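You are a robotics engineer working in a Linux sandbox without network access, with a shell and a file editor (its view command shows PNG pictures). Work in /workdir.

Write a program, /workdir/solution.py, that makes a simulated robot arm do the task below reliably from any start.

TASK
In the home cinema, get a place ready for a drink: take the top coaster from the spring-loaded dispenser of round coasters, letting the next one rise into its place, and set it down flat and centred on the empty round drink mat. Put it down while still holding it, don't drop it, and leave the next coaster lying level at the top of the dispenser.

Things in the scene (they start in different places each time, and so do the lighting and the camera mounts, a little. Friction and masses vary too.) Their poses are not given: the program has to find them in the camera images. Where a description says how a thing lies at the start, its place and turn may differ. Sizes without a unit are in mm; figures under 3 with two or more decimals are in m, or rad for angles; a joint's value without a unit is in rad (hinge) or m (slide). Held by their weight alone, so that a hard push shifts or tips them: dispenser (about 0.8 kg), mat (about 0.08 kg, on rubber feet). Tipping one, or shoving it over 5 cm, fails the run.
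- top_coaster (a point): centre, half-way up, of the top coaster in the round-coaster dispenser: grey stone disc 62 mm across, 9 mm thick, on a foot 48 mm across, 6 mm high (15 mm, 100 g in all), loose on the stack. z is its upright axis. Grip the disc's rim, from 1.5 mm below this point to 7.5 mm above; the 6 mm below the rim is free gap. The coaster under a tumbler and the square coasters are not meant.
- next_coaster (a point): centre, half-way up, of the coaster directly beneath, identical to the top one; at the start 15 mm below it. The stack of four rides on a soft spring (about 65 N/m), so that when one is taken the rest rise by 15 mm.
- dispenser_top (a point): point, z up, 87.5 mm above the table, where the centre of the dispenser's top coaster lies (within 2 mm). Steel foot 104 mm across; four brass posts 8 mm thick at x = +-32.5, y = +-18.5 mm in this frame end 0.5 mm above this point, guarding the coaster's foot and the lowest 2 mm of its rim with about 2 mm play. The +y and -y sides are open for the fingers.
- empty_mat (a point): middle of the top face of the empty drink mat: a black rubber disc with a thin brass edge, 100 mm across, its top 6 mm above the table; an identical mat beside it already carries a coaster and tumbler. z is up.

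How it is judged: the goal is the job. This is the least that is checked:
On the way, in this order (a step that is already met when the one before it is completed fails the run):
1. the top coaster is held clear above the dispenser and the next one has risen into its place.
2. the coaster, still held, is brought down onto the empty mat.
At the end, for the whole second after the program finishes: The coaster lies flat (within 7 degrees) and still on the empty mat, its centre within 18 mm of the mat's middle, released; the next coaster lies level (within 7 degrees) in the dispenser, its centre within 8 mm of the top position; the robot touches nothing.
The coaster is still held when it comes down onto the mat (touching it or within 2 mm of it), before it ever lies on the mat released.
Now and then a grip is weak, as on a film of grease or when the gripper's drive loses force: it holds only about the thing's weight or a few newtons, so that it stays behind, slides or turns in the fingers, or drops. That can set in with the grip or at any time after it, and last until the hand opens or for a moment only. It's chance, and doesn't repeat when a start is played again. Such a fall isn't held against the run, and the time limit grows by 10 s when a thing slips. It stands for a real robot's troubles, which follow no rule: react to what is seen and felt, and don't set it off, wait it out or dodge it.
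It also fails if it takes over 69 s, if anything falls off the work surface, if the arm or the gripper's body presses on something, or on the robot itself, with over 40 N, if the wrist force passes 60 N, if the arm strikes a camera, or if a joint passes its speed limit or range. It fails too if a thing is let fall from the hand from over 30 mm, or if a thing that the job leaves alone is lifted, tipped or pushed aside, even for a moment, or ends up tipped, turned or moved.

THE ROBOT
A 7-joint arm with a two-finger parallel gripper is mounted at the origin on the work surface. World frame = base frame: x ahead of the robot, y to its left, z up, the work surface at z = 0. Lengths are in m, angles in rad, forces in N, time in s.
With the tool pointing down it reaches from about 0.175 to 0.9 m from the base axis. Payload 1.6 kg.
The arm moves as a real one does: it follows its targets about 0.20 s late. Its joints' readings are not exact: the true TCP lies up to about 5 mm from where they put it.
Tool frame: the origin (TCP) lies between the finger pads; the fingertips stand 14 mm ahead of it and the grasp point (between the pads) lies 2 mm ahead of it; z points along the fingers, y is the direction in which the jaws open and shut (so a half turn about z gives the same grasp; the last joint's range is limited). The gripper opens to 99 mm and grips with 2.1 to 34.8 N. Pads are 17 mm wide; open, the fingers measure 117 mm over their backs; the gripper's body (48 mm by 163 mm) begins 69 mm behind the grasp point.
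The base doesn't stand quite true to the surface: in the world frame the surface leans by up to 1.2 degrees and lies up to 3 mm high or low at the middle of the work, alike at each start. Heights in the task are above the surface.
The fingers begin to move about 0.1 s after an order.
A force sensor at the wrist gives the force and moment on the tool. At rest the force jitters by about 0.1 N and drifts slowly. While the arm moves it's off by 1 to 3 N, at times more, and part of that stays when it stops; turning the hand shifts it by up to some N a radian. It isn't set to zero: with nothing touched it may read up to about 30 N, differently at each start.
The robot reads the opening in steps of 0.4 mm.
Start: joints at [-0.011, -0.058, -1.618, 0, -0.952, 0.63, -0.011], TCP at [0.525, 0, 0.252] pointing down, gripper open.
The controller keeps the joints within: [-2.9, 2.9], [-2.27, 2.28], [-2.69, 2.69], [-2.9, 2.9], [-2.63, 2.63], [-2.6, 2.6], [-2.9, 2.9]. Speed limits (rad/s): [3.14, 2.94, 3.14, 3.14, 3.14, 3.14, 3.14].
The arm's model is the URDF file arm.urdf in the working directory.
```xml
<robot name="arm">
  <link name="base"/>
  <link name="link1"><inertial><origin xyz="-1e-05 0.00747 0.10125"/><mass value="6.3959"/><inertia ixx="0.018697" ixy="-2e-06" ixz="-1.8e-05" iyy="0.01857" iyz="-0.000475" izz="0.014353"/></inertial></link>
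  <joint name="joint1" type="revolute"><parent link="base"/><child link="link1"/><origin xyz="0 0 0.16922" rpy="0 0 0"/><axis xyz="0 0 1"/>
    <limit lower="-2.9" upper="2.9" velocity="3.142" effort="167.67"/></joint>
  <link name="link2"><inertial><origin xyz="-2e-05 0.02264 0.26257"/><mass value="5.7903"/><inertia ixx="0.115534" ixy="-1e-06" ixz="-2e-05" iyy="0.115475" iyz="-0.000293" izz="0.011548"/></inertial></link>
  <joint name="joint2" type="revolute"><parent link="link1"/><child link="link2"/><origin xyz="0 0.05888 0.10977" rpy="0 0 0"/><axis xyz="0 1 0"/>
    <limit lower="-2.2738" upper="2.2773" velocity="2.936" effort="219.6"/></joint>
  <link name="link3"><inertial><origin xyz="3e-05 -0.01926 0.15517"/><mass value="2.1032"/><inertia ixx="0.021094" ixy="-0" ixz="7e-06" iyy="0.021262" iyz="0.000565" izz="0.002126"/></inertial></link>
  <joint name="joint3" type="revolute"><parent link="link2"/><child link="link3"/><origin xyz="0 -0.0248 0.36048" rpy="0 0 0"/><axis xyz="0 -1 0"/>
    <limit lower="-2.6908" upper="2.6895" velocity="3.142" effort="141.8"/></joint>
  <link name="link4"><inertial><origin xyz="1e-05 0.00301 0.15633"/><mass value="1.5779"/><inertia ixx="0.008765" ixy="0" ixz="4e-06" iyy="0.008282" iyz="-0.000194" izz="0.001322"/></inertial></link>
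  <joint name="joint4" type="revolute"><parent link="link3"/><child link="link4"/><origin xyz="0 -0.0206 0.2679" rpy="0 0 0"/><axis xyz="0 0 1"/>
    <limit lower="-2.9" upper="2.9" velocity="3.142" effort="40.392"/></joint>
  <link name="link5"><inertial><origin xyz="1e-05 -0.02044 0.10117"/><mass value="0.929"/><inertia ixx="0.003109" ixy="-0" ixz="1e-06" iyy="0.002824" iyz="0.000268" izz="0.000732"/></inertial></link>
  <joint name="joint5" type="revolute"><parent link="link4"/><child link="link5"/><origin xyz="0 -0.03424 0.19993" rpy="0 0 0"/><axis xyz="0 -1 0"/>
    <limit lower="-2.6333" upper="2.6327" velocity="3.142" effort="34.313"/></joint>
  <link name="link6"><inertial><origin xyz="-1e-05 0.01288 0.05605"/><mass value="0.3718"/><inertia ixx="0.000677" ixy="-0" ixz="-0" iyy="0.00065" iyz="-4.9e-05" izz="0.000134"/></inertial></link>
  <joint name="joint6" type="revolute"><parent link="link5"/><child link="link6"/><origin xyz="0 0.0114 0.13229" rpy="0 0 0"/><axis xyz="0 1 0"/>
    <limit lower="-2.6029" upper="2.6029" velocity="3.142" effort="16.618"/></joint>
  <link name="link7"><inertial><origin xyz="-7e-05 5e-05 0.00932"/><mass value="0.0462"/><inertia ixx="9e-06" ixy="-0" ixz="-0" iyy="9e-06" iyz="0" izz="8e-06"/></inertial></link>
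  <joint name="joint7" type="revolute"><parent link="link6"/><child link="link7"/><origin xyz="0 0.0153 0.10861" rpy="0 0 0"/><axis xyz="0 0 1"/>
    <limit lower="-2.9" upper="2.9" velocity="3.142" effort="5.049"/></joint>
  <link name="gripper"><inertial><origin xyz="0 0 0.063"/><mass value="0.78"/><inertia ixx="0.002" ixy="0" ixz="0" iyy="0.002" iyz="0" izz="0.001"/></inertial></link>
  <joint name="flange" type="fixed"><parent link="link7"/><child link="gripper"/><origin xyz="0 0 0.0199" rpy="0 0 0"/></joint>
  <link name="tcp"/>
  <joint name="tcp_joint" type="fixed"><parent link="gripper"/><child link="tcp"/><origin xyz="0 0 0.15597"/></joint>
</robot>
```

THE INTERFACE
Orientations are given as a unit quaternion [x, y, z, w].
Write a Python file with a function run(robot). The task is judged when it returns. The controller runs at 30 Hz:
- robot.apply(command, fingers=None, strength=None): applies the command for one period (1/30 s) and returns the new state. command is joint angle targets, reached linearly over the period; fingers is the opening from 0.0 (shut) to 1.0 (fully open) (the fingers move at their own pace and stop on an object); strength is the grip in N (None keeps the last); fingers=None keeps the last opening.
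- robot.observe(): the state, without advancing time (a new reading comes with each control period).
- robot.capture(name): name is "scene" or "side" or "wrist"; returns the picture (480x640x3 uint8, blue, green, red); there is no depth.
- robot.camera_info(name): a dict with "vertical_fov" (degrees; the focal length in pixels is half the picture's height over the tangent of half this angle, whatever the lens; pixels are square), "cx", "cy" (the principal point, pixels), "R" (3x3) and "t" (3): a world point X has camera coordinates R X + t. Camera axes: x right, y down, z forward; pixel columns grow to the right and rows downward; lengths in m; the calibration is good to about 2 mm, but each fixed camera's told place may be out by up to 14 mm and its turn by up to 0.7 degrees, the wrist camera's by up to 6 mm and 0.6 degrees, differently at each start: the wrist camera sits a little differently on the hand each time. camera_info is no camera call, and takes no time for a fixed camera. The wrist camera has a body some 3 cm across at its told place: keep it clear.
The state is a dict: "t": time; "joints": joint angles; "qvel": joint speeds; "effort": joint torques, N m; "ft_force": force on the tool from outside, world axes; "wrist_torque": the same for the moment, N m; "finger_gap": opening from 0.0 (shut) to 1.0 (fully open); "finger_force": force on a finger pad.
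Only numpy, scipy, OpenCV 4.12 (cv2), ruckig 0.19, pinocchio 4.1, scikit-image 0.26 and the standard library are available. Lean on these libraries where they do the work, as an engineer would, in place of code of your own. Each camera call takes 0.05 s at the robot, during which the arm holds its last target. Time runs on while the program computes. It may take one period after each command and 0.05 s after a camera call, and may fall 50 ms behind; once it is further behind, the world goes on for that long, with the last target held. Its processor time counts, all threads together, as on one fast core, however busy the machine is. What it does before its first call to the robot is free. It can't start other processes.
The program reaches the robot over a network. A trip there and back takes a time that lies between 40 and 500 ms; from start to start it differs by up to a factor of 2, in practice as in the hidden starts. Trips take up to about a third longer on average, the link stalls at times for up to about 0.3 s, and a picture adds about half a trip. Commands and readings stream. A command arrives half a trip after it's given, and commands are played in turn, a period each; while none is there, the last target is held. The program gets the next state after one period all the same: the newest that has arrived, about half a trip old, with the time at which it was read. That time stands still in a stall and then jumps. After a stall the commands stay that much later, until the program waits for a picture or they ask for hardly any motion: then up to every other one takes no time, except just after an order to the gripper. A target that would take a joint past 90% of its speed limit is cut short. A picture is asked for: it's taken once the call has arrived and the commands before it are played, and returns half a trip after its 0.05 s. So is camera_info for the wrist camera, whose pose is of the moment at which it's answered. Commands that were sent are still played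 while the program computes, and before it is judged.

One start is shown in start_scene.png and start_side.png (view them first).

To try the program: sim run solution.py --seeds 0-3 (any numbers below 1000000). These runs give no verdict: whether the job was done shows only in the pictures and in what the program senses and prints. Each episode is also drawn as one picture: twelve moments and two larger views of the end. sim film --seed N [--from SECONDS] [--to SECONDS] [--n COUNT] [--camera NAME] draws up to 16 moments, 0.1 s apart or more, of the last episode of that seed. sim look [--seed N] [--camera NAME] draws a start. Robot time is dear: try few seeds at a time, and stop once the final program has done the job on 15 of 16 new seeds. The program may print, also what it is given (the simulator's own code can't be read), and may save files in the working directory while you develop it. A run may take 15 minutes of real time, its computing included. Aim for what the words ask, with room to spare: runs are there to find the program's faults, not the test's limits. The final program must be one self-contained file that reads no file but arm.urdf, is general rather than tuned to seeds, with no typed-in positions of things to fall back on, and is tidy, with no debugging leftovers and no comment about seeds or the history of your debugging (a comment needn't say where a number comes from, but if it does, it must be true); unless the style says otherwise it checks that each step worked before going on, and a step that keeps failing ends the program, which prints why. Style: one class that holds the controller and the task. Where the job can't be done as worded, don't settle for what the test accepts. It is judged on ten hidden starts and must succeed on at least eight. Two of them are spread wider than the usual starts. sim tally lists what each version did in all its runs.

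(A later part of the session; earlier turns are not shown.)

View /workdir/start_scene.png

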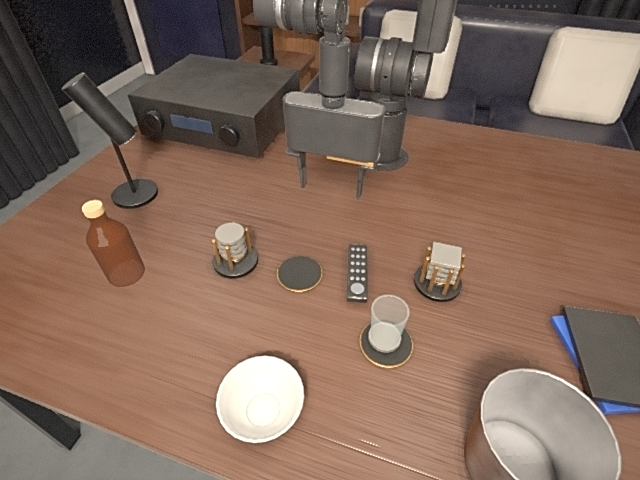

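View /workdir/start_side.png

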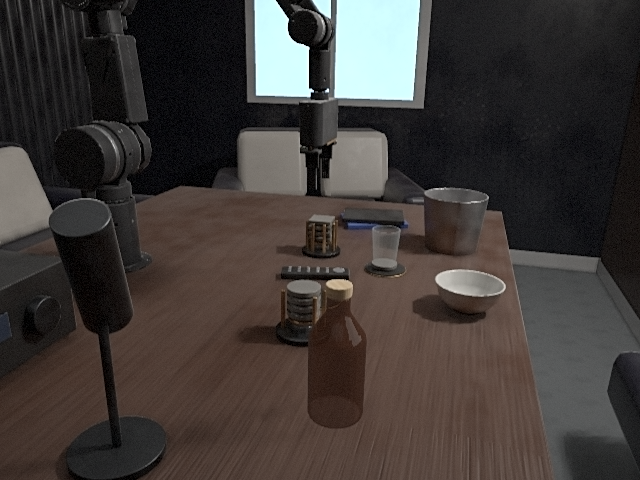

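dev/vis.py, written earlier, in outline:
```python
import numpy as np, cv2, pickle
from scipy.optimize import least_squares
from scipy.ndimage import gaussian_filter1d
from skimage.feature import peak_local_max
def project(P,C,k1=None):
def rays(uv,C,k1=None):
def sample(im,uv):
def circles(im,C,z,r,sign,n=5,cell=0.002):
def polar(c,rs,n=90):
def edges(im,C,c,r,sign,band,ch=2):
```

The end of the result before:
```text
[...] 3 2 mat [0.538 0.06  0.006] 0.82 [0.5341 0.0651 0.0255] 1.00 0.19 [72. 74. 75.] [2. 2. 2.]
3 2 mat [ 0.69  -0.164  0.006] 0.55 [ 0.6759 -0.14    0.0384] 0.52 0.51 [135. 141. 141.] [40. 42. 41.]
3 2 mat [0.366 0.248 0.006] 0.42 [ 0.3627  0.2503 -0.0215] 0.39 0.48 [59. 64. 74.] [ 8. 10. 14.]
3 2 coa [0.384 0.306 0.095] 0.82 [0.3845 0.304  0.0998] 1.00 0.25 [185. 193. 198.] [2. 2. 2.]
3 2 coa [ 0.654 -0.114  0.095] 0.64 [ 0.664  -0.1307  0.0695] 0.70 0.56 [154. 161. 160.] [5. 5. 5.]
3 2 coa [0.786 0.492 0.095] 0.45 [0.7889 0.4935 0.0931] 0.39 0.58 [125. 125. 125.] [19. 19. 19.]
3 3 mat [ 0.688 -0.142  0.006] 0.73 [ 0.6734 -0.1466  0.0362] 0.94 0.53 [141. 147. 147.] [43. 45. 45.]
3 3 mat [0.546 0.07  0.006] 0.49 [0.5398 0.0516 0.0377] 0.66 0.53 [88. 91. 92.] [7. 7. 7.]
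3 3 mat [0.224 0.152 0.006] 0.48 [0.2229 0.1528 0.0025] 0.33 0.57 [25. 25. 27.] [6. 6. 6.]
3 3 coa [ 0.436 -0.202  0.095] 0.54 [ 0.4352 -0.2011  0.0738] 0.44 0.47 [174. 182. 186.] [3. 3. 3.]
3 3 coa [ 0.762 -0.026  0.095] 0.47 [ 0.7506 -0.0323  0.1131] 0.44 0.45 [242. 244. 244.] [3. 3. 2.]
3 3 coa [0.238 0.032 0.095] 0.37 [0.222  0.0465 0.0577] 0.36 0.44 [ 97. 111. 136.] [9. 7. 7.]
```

```bash
cd /workdir; gen(){ cat dev/base.py > dev/p2.py; cat >> dev/p2.py <<E
def run(robot):
    b=B(robot); M=np.array([$1,0]); K=np.array([$2,0]); Z=np.array([0,0,1.])
    for off,z in [((0,0),.2),((0,.17),.2),((0,-.2),.2),((-.13,0),.2),((-.03,0),.14)]:
        b.move(M+np.r_[off,z],T=1.5); b.wait(.4); b.shot()
    b.move(M+.08*Z,T=1.2); b.wait(.4); b.shot()
    b.move(M+.05*Z,T=1.); b.wait(.4); b.shot()
    b.move(M+.033*Z,T=1.,fingers=0.,strength=10); b.wait(.8); b.shot(); b.wait(.3)
    f0=np.mean([l['ft_force'] for l in b.log[-8:]],0); R=b.fk(b.q)[:3,:3]; n0=len(b.log)
    while b.p[2]>0.008 and b.s['ft_force'][2]-f0[2]<2:
        b.p=b.p-Z*0.004/30; b.q=b.ik(b.p,R,b.q); b.step()
    b.wait(.8); b.move(b.p+.004*Z,T=1.)
    for l in b.log[n0::3]: print('%.2f cmd %.4f z %.4f'%(l['t'],b.fk(l['cmd'])[2,3],b.fk(l['joints'])[2,3]),l['ft_force']-f0)
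    b.move(M+.2*Z,T=1.5,fingers=1.); b.move(K+.2*Z,T=2.); b.wait(.4); b.shot()
    for y in [0,1.4,-1.4]:
        b.move(K+.15*Z,y,T=2. if y>=0 else 2.8); b.wait(.4); b.shot()
    b.move(K+.13*Z,0,T=2.); b.wait(.4); b.shot()
    b.save('cl')
E
}; gen 0.594,0.19 0.477,-0.283; sim run dev/p2.py --seeds 1;  gen 0.54,0.061 0.384,0.305; sim run dev/p2.py --seeds 2
python3 -c "
import pickle,cv2,numpy as np
for i in range(2):
  I=[s['im'] for s in pickle.load(open(f'dev/cl_{i}.pkl','rb'))[0]]
  cv2.imwrite(f'/tmp/m{i}.png',np.vstack([np.hstack([I[k] for k in r]) for r in [(1,5,6),(7,9,10)]]))"
```

View /tmp/m0.png

View /tmp/m1.png

```text
seed 1: ran (42.09 s)
  peaks (forces smoothed over 0.04 s; joint_speed as a share of its limit): {'wrist_N': 14.26, 'joint_speed': 0.59}
  printed:
    19.22 cmd 0.0329 z 0.0330 [ 0.0553 -0.1519 -0.0082]
    19.27 cmd 0.0325 z 0.0330 [-0.1835 -0.1614 -0.0027]
    19.41 cmd 0.0321 z 0.0330 [0.0375 0.1975 0.0512]
    19.52 cmd 0.0317 z 0.0330 [-0.0228 -0.1088  0.0704]
    19.61 cmd 0.0313 z 0.0330 [-0.1454  0.0122  0.1071]
    19.70 cmd 0.0309 z 0.0329 [-0.0855 -0.2176  0.2394]
    19.82 cmd 0.0305 z 0.0325 [ 0.0957 -0.0732  0.0531]
    19.88 cmd 0.0301 z 0.0322 [0.1682 0.0417 0.0721]
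    19.99 cmd 0.0297 z 0.0317 [-0.15   -0.1368 -0.0228]
    20.11 cmd 0.0293 z 0.0312 [-0.1333  0.1214 -0.0619]
    20.21 cmd 0.0289 z 0.0308 [-0.0713  0.211   0.0411]
    20.31 cmd 0.0285 z 0.0305 [-0.0994 -0.0238 -0.1533]
    20.42 cmd 0.0281 z 0.0301 [ 0.2242  0.2701 -0.2452]
    20.48 cmd 0.0277 z 0.0299 [ 0.0242  0.1026 -0.3033]
    20.60 cmd 0.0273 z 0.0293 [-0.2931  0.0817 -0.21  ]
    20.72 cmd 0.0269 z 0.0289 [ 0.0804 -0.2049 -0.0323]
    20.80 cmd 0.0265 z 0.0285 [-0.0361 -0.2687 -0.1342]
    20.92 cmd 0.0261 z 0.0280 [-0.2807 -0.2735 -0.2312]
    21.00 cmd 0.0257 z 0.0277 [-0.0857  0.0846  0.1014]
    21.07 cmd 0.0253 z 0.0274 [-0.2676 -0.1562  0.092 ]
    21.20 cmd 0.0249 z 0.0269 [-0.0426  0.192  -0.1846]
    21.32 cmd 0.0245 z 0.0265 [-0.2616 -0.2842  0.0967]
    21.41 cmd 0.0241 z 0.0261 [ 0.0927 -0.1263 -0.1161]
    21.52 cmd 0.0237 z 0.0257 [-0.2188  0.0506 -0.0358]
    21.62 cmd 0.0233 z 0.0253 [-0.2233  0.0208  0.0944]
    21.69 cmd 0.0229 z 0.0250 [-0.4055  0.2027  2.9284]
    21.82 cmd 0.0229 z 0.0250 [-0.8714 -0.2467  5.5289]
    21.92 cmd 0.0229 z 0.0249 [-1.8373 -0.4395  8.7506]
    22.02 cmd 0.0229 z 0.0249 [-2.4166 -0.5566 10.6084]
    22.12 cmd 0.0229 z 0.0248 [-2.8113 -0.6508 12.7578]
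    22.19 cmd 0.0229 z 0.0248 [-2.9008 -0.7532 13.5917]
    22.31 cmd 0.0229 z 0.0248 [-3.1433 -0.9019 13.6528]
    22.42 cmd 0.0229 z 0.0248 [-3.2927 -0.7586 13.9402]
    22.49 cmd 0.0229 z 0.0248 [-3.1215 -0.8163 14.0962]
    22.57 cmd 0.0229 z 0.0248 [-3.2336 -0.8072 13.8064]
    22.67 cmd 0.0231 z 0.0248 [-3.0562 -0.915  13.7657]
    22.81 cmd 0.0235 z 0.0248 [-3.019  -0.7663 13.9179]
    22.91 cmd 0.0241 z 0.0248 [-3.1787 -0.8252 13.946 ]
    23.02 cmd 0.0249 z 0.0248 [-3.0933 -0.7716 13.9115]
    23.11 cmd 0.0256 z 0.0248 [-3.1587 -0.8316 13.7482]
    23.21 cmd 0.0262 z 0.0248 [-3.3351 -0.8578 13.3573]
    23.29 cmd 0.0266 z 0.0248 [-3.3811 -1.0701 13.012 ]
    23.42 cmd 0.0268 z 0.0249 [-2.6662 -0.7485  8.9888]
    23.48 cmd 0.0269 z 0.0249 [-2.0954 -0.713   6.3095]
    saved cl 0
seed 1 drawn, picture: /workdir/pics/film_6_1.png
1 run
seed 2: ran (41.07 s)
  peaks (forces smoothed over 0.04 s; joint_speed as a share of its limit): {'wrist_N': 14.42, 'joint_speed': 0.57}
  printed:
    18.44 cmd 0.0329 z 0.0330 [ 0.0981 -0.1207  0.1175]
    18.56 cmd 0.0325 z 0.0330 [-0.0596 -0.1099 -0.187 ]
    18.66 cmd 0.0321 z 0.0330 [-0.0459  0.1328 -0.112 ]
    18.76 cmd 0.0317 z 0.0330 [-0.3589  0.0452  0.0105]
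    18.85 cmd 0.0313 z 0.0330 [ 0.1356 -0.0683 -0.1727]
    18.95 cmd 0.0309 z 0.0327 [ 0.1074  0.3188 -0.1821]
    18.97 cmd 0.0305 z 0.0326 [ 0.1059  0.2881 -0.2192]
    19.16 cmd 0.0301 z 0.0318 [-0.1702  0.152  -0.0739]
    19.24 cmd 0.0297 z 0.0315 [-0.2222 -0.3684  0.2344]
    19.36 cmd 0.0293 z 0.0313 [-0.0838  0.0625 -0.2399]
    19.45 cmd 0.0289 z 0.0311 [ 0.059   0.0902 -0.0332]
    19.52 cmd 0.0285 z 0.0307 [ 0.098  -0.0268 -0.0349]
    19.66 cmd 0.0281 z 0.0298 [ 0.185  -0.0107 -0.1165]
    19.75 cmd 0.0277 z 0.0295 [-0.2953  0.0148  0.0379]
    19.86 cmd 0.0273 z 0.0290 [-0.2105 -0.2219 -0.1677]
    19.94 cmd 0.0269 z 0.0287 [-0.0776  0.2931 -0.2533]
    20.04 cmd 0.0265 z 0.0283 [-0.0119  0.049   0.046 ]
    20.14 cmd 0.0261 z 0.0279 [ 0.2827  0.211  -0.0436]
    20.26 cmd 0.0257 z 0.0274 [-0.0092 -0.0827  0.085 ]
    20.36 cmd 0.0253 z 0.0270 [-0.1828 -0.1087  0.0105]
    20.45 cmd 0.0249 z 0.0266 [-0.1271  0.0187 -0.0149]
    20.54 cmd 0.0245 z 0.0263 [ 0.1856  0.0379 -0.3931]
    20.66 cmd 0.0241 z 0.0258 [ 0.09    0.1043 -0.0289]
    20.73 cmd 0.0237 z 0.0256 [ 0.2522  0.2338 -0.2541]
    20.85 cmd 0.0233 z 0.0251 [-0.0828 -0.1192 -0.0619]
    20.94 cmd 0.0229 z 0.0247 [-0.2098 -0.2237 -0.1544]
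    21.05 cmd 0.0225 z 0.0243 [-0.0336  0.2792  0.3407]
    21.16 cmd 0.0222 z 0.0240 [-0.7909  0.1192  4.4591]
    21.25 cmd 0.0222 z 0.0240 [-1.3126 -0.1282  6.4952]
    21.35 cmd 0.0222 z 0.0239 [-2.049  -0.0603  9.8316]
    21.46 cmd 0.0222 z 0.0239 [-2.6297 -0.2298 12.6422]
    21.56 cmd 0.0222 z 0.0239 [-3.1829 -0.2105 13.5742]
    21.63 cmd 0.0222 z 0.0238 [-3.0764 -0.2347 13.8643]
    21.74 cmd 0.0222 z 0.0238 [-3.1026 -0.2725 13.8601]
    21.85 cmd 0.0222 z 0.0238 [-3.1324 -0.2935 14.1589]
    21.96 cmd 0.0222 z 0.0238 [-3.104  -0.1988 14.0142]
    22.03 cmd 0.0223 z 0.0238 [-3.0469 -0.1008 14.0044]
    22.14 cmd 0.0225 z 0.0238 [-3.2551 -0.1084 13.8542]
    22.24 cmd 0.0230 z 0.0238 [-2.8907 -0.2672 13.9675]
    22.32 cmd 0.0237 z 0.0238 [-3.1135 -0.1565 13.9751]
    22.46 cmd 0.0244 z 0.0238 [-3.2749 -0.3044 14.0581]
    22.56 cmd 0.0252 z 0.0239 [-3.3306 -0.2104 13.5227]
    22.66 cmd 0.0257 z 0.0239 [-3.3239 -0.2565 12.6085]
    22.76 cmd 0.0261 z 0.0239 [-2.6806 -0.3461  8.1586]
    22.86 cmd 0.0262 z 0.0240 [-1.5245  0.0091  3.2151]
    saved cl 1
seed 2 drawn, picture: /workdir/pics/film_7_2.png
1 run
```

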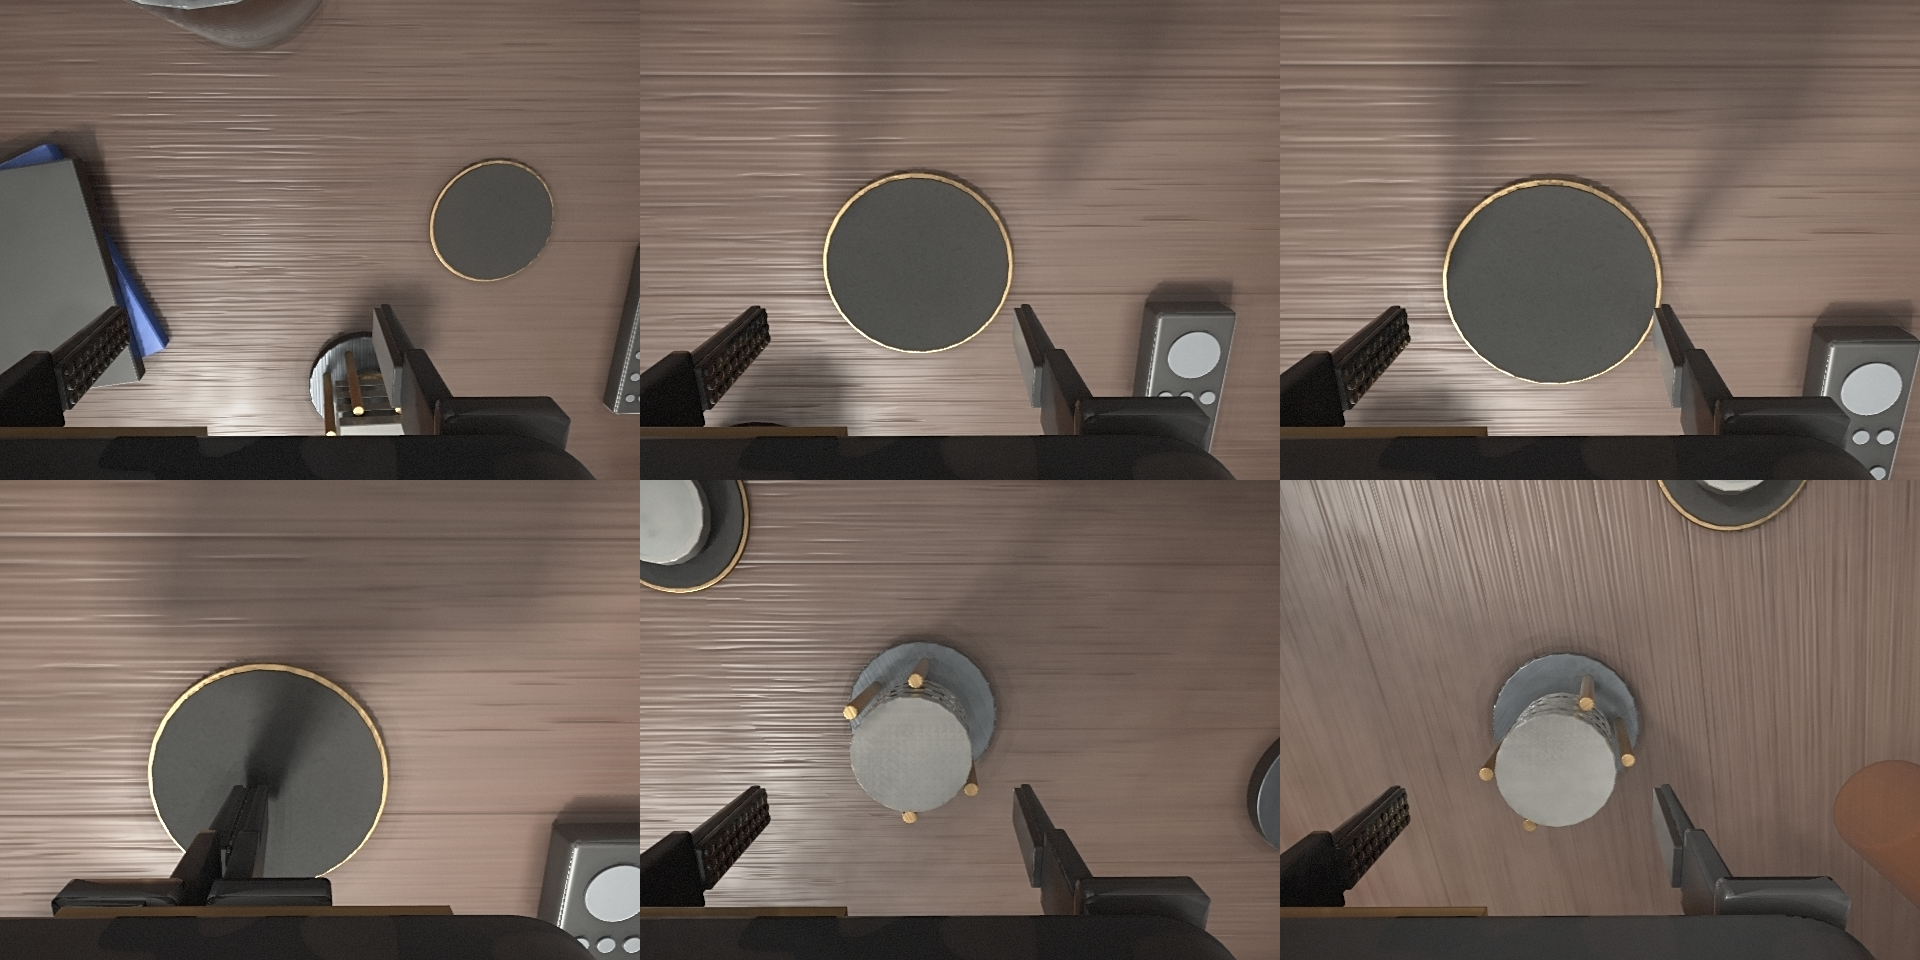

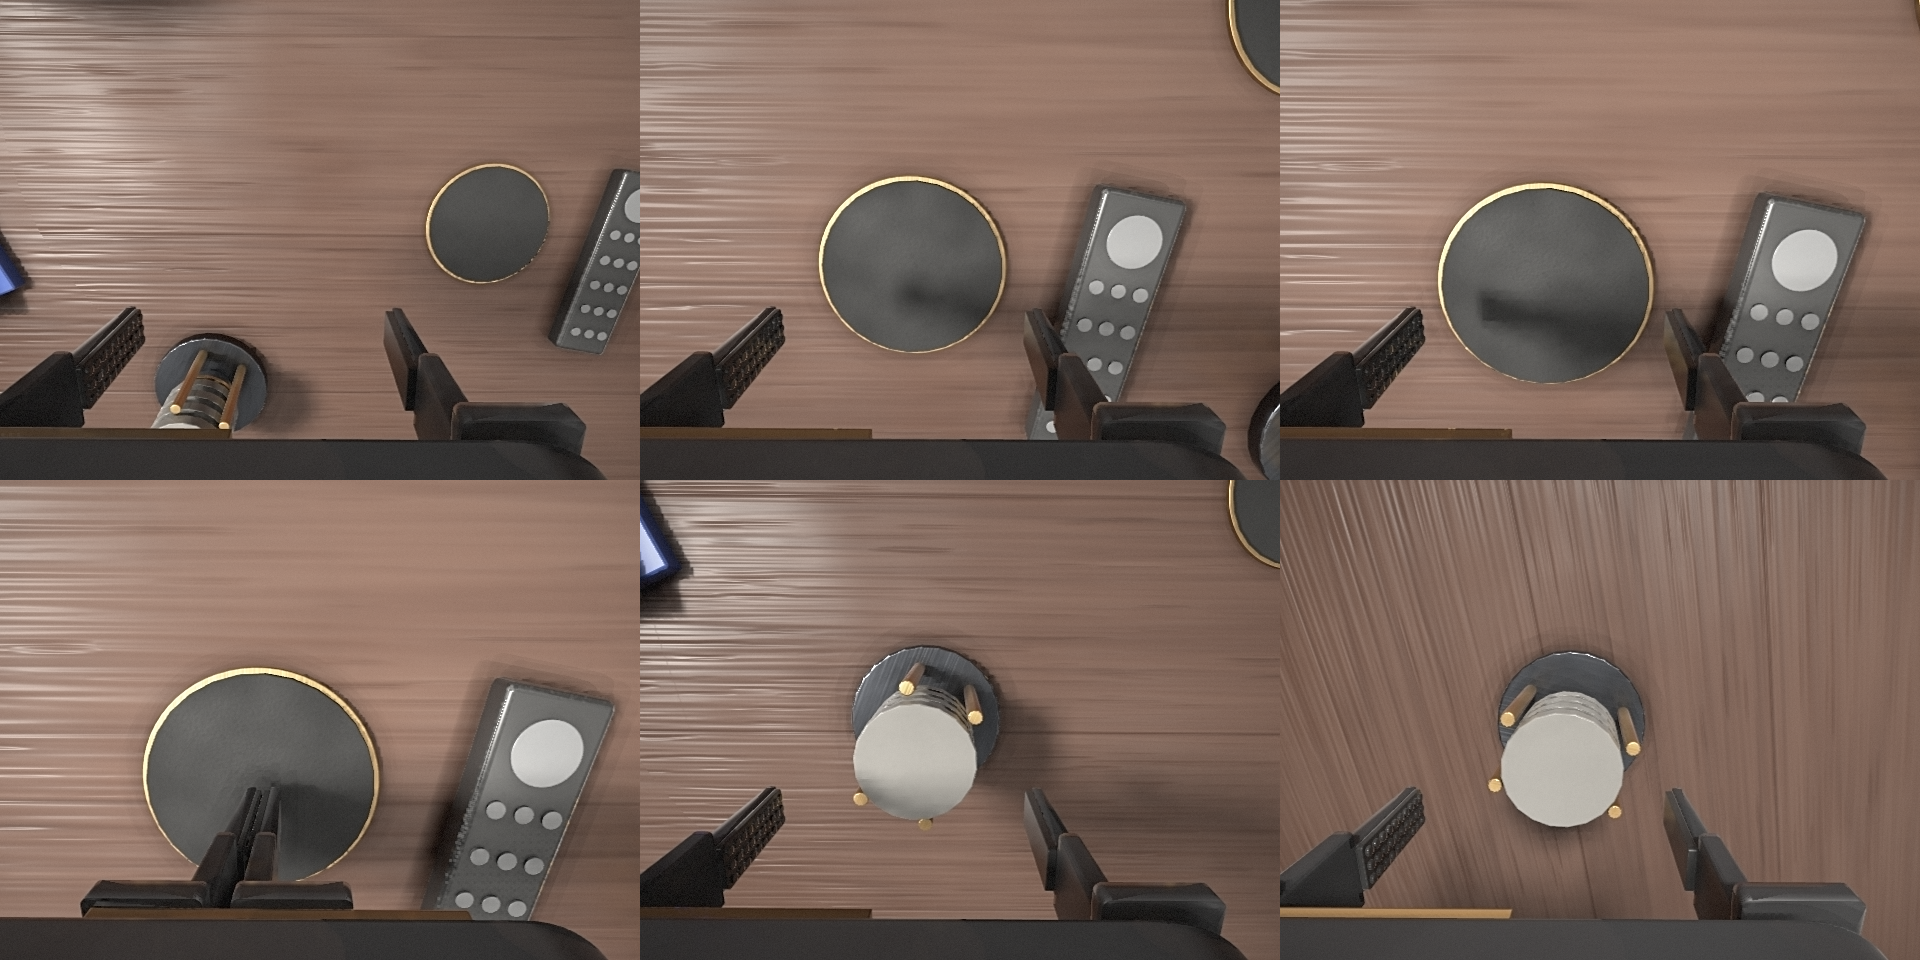

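```bash
cd /workdir/dev; cat > t2.py <<'E'
from vis import *
import pinocchio as pin
np.set_printoptions(precision=4,suppress=True,linewidth=200)
for n,(M,K,zt) in enumerate([((.594,.19,.01),(.477,-.283,.095),.0251),((.54,.061,.01),(.384,.305,.098),.0243)]):
    sh=pickle.load(open(f'cl_{n}.pkl','rb'))[0]; O=[]
    for k,s in enumerate(sh):
        C=s['T']@s['X']; mat=k<8
        c,fr,sd,uv=fit(s['im'],C,np.array(M if mat else K),.05 if mat else .031,1 if mat else -1,(.01,.004,.002))
        print(k,s['T'][:3,3],c,'%.2f %.2f'%(fr,sd)); O.append((s,mat,uv))
    def res(x,fix):
        D=pin.exp6(pin.Motion(x[:6])).homogeneous; out=[]
        for s,mat,uv in O:
            C=s['T']@D@s['X']; c=x[6:9] if mat else x[9:12]; r=x[12] if mat else x[13]
            d=rays(uv,C,x[14]); o=C[:3,3]
            out.append((np.linalg.norm((o+d*((c[2]-o[2])/d[:,2:])-c)[:,:2],axis=1)-r)*F/(o[2]-c[2]))
        return np.concatenate(out+[[(x[8]-(zt-.014))*1e4],x[:3]/.004,x[3:6]/.006])
    x=np.r_[np.zeros(6),M,K,.05,.031,-.08]
    s=least_squares(res,x,args=(0,),loss='soft_l1',f_scale=.5,x_scale='jac'); print(s.x,np.std(s.fun))
E
python3 t2.py
python3 -c "
import pickle,cv2,numpy as np
I=[pickle.load(open(f'cl_{i}.pkl','rb'))[0][k]['im'][150:390,160:400] for i in range(2) for k in (6,12)]
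I=[cv2.resize(i,None,fx=3,fy=3,interpolation=cv2.INTER_CUBIC) for i in I]
cv2.imwrite('/tmp/m.png',np.vstack([np.hstack(I[:2]),np.hstack(I[2:])]))"
```

View /tmp/m.png

```text
0 [0.594  0.1899 0.2001] [0.5933 0.1892 0.0074] 1.00 0.18
1 [0.594  0.3598 0.2001] [0.5953 0.1902 0.0185] 0.88 0.60
2 [ 0.5939 -0.0096  0.1999] [0.5982 0.1865 0.0203] 0.50 0.56
3 [0.4641 0.1899 0.1999] [0.595  0.1885 0.0157] 0.68 0.48
4 [0.564  0.19   0.1402] [0.5941 0.1884 0.009 ] 1.00 0.21
5 [0.594  0.19   0.0802] [0.5939 0.1885 0.0095] 0.99 0.37
6 [0.594  0.19   0.0501] [0.5941 0.1884 0.0106] 0.92 0.51
7 [0.594 0.19  0.033] [0.5943 0.1884 0.0108] 0.73 0.52
8 [ 0.4771 -0.2827  0.2001] [ 0.4778 -0.2829  0.0935] 1.00 0.32
9 [ 0.477 -0.283  0.15 ] [ 0.4781 -0.2826  0.0945] 0.89 0.46
10 [ 0.4771 -0.283   0.15  ] [ 0.4775 -0.2904  0.0949] 0.91 0.34
11 [ 0.477  -0.283   0.1499] [ 0.486  -0.2824  0.0958] 0.87 0.46
12 [ 0.477 -0.283  0.13 ] [ 0.4783 -0.2827  0.0952] 0.82 0.41
[-0.0032 -0.0037 -0.0017  0.0031 -0.0024 -0.0062  0.5974  0.1844  0.0111  0.4824 -0.2869  0.0987  0.0498  0.0305 -0.01  ] 0.4490297052120679
0 [0.54   0.061  0.2001] [0.5378 0.0623 0.005 ] 1.00 0.14
1 [0.54   0.2308 0.2001] [0.5388 0.0637 0.0169] 0.76 0.58
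2 [ 0.54   -0.1386  0.2001] [0.5436 0.0604 0.0153] 0.52 0.58
3 [0.4101 0.0608 0.1999] [0.5397 0.0607 0.0129] 0.69 0.54
4 [0.51   0.061  0.1402] [0.5383 0.062  0.0061] 1.00 0.20
5 [0.5401 0.061  0.0802] [0.5379 0.0628 0.0069] 1.00 0.32
6 [0.5401 0.061  0.0501] [0.538  0.063  0.0079] 0.96 0.48
7 [0.54  0.061 0.033] [0.5383 0.063  0.0084] 0.68 0.53
8 [0.3841 0.3048 0.2   ] [0.3822 0.3033 0.0966] 0.97 0.32
9 [0.384 0.305 0.15 ] [0.3824 0.3033 0.0976] 0.87 0.41
10 [0.384  0.305  0.1499] [0.3882 0.2981 0.0971] 0.97 0.31
11 [0.384 0.305 0.15 ] [0.3864 0.3102 0.0967] 1.00 0.38
12 [0.384 0.305 0.13 ] [0.3826 0.3033 0.0979] 0.69 0.44
[-0.0064  0.0008 -0.0033 -0.0041  0.0012 -0.0129  0.5445  0.0636  0.0103  0.3883  0.3043  0.0994  0.0498  0.0311 -0.0143] 0.4316426487417586
```

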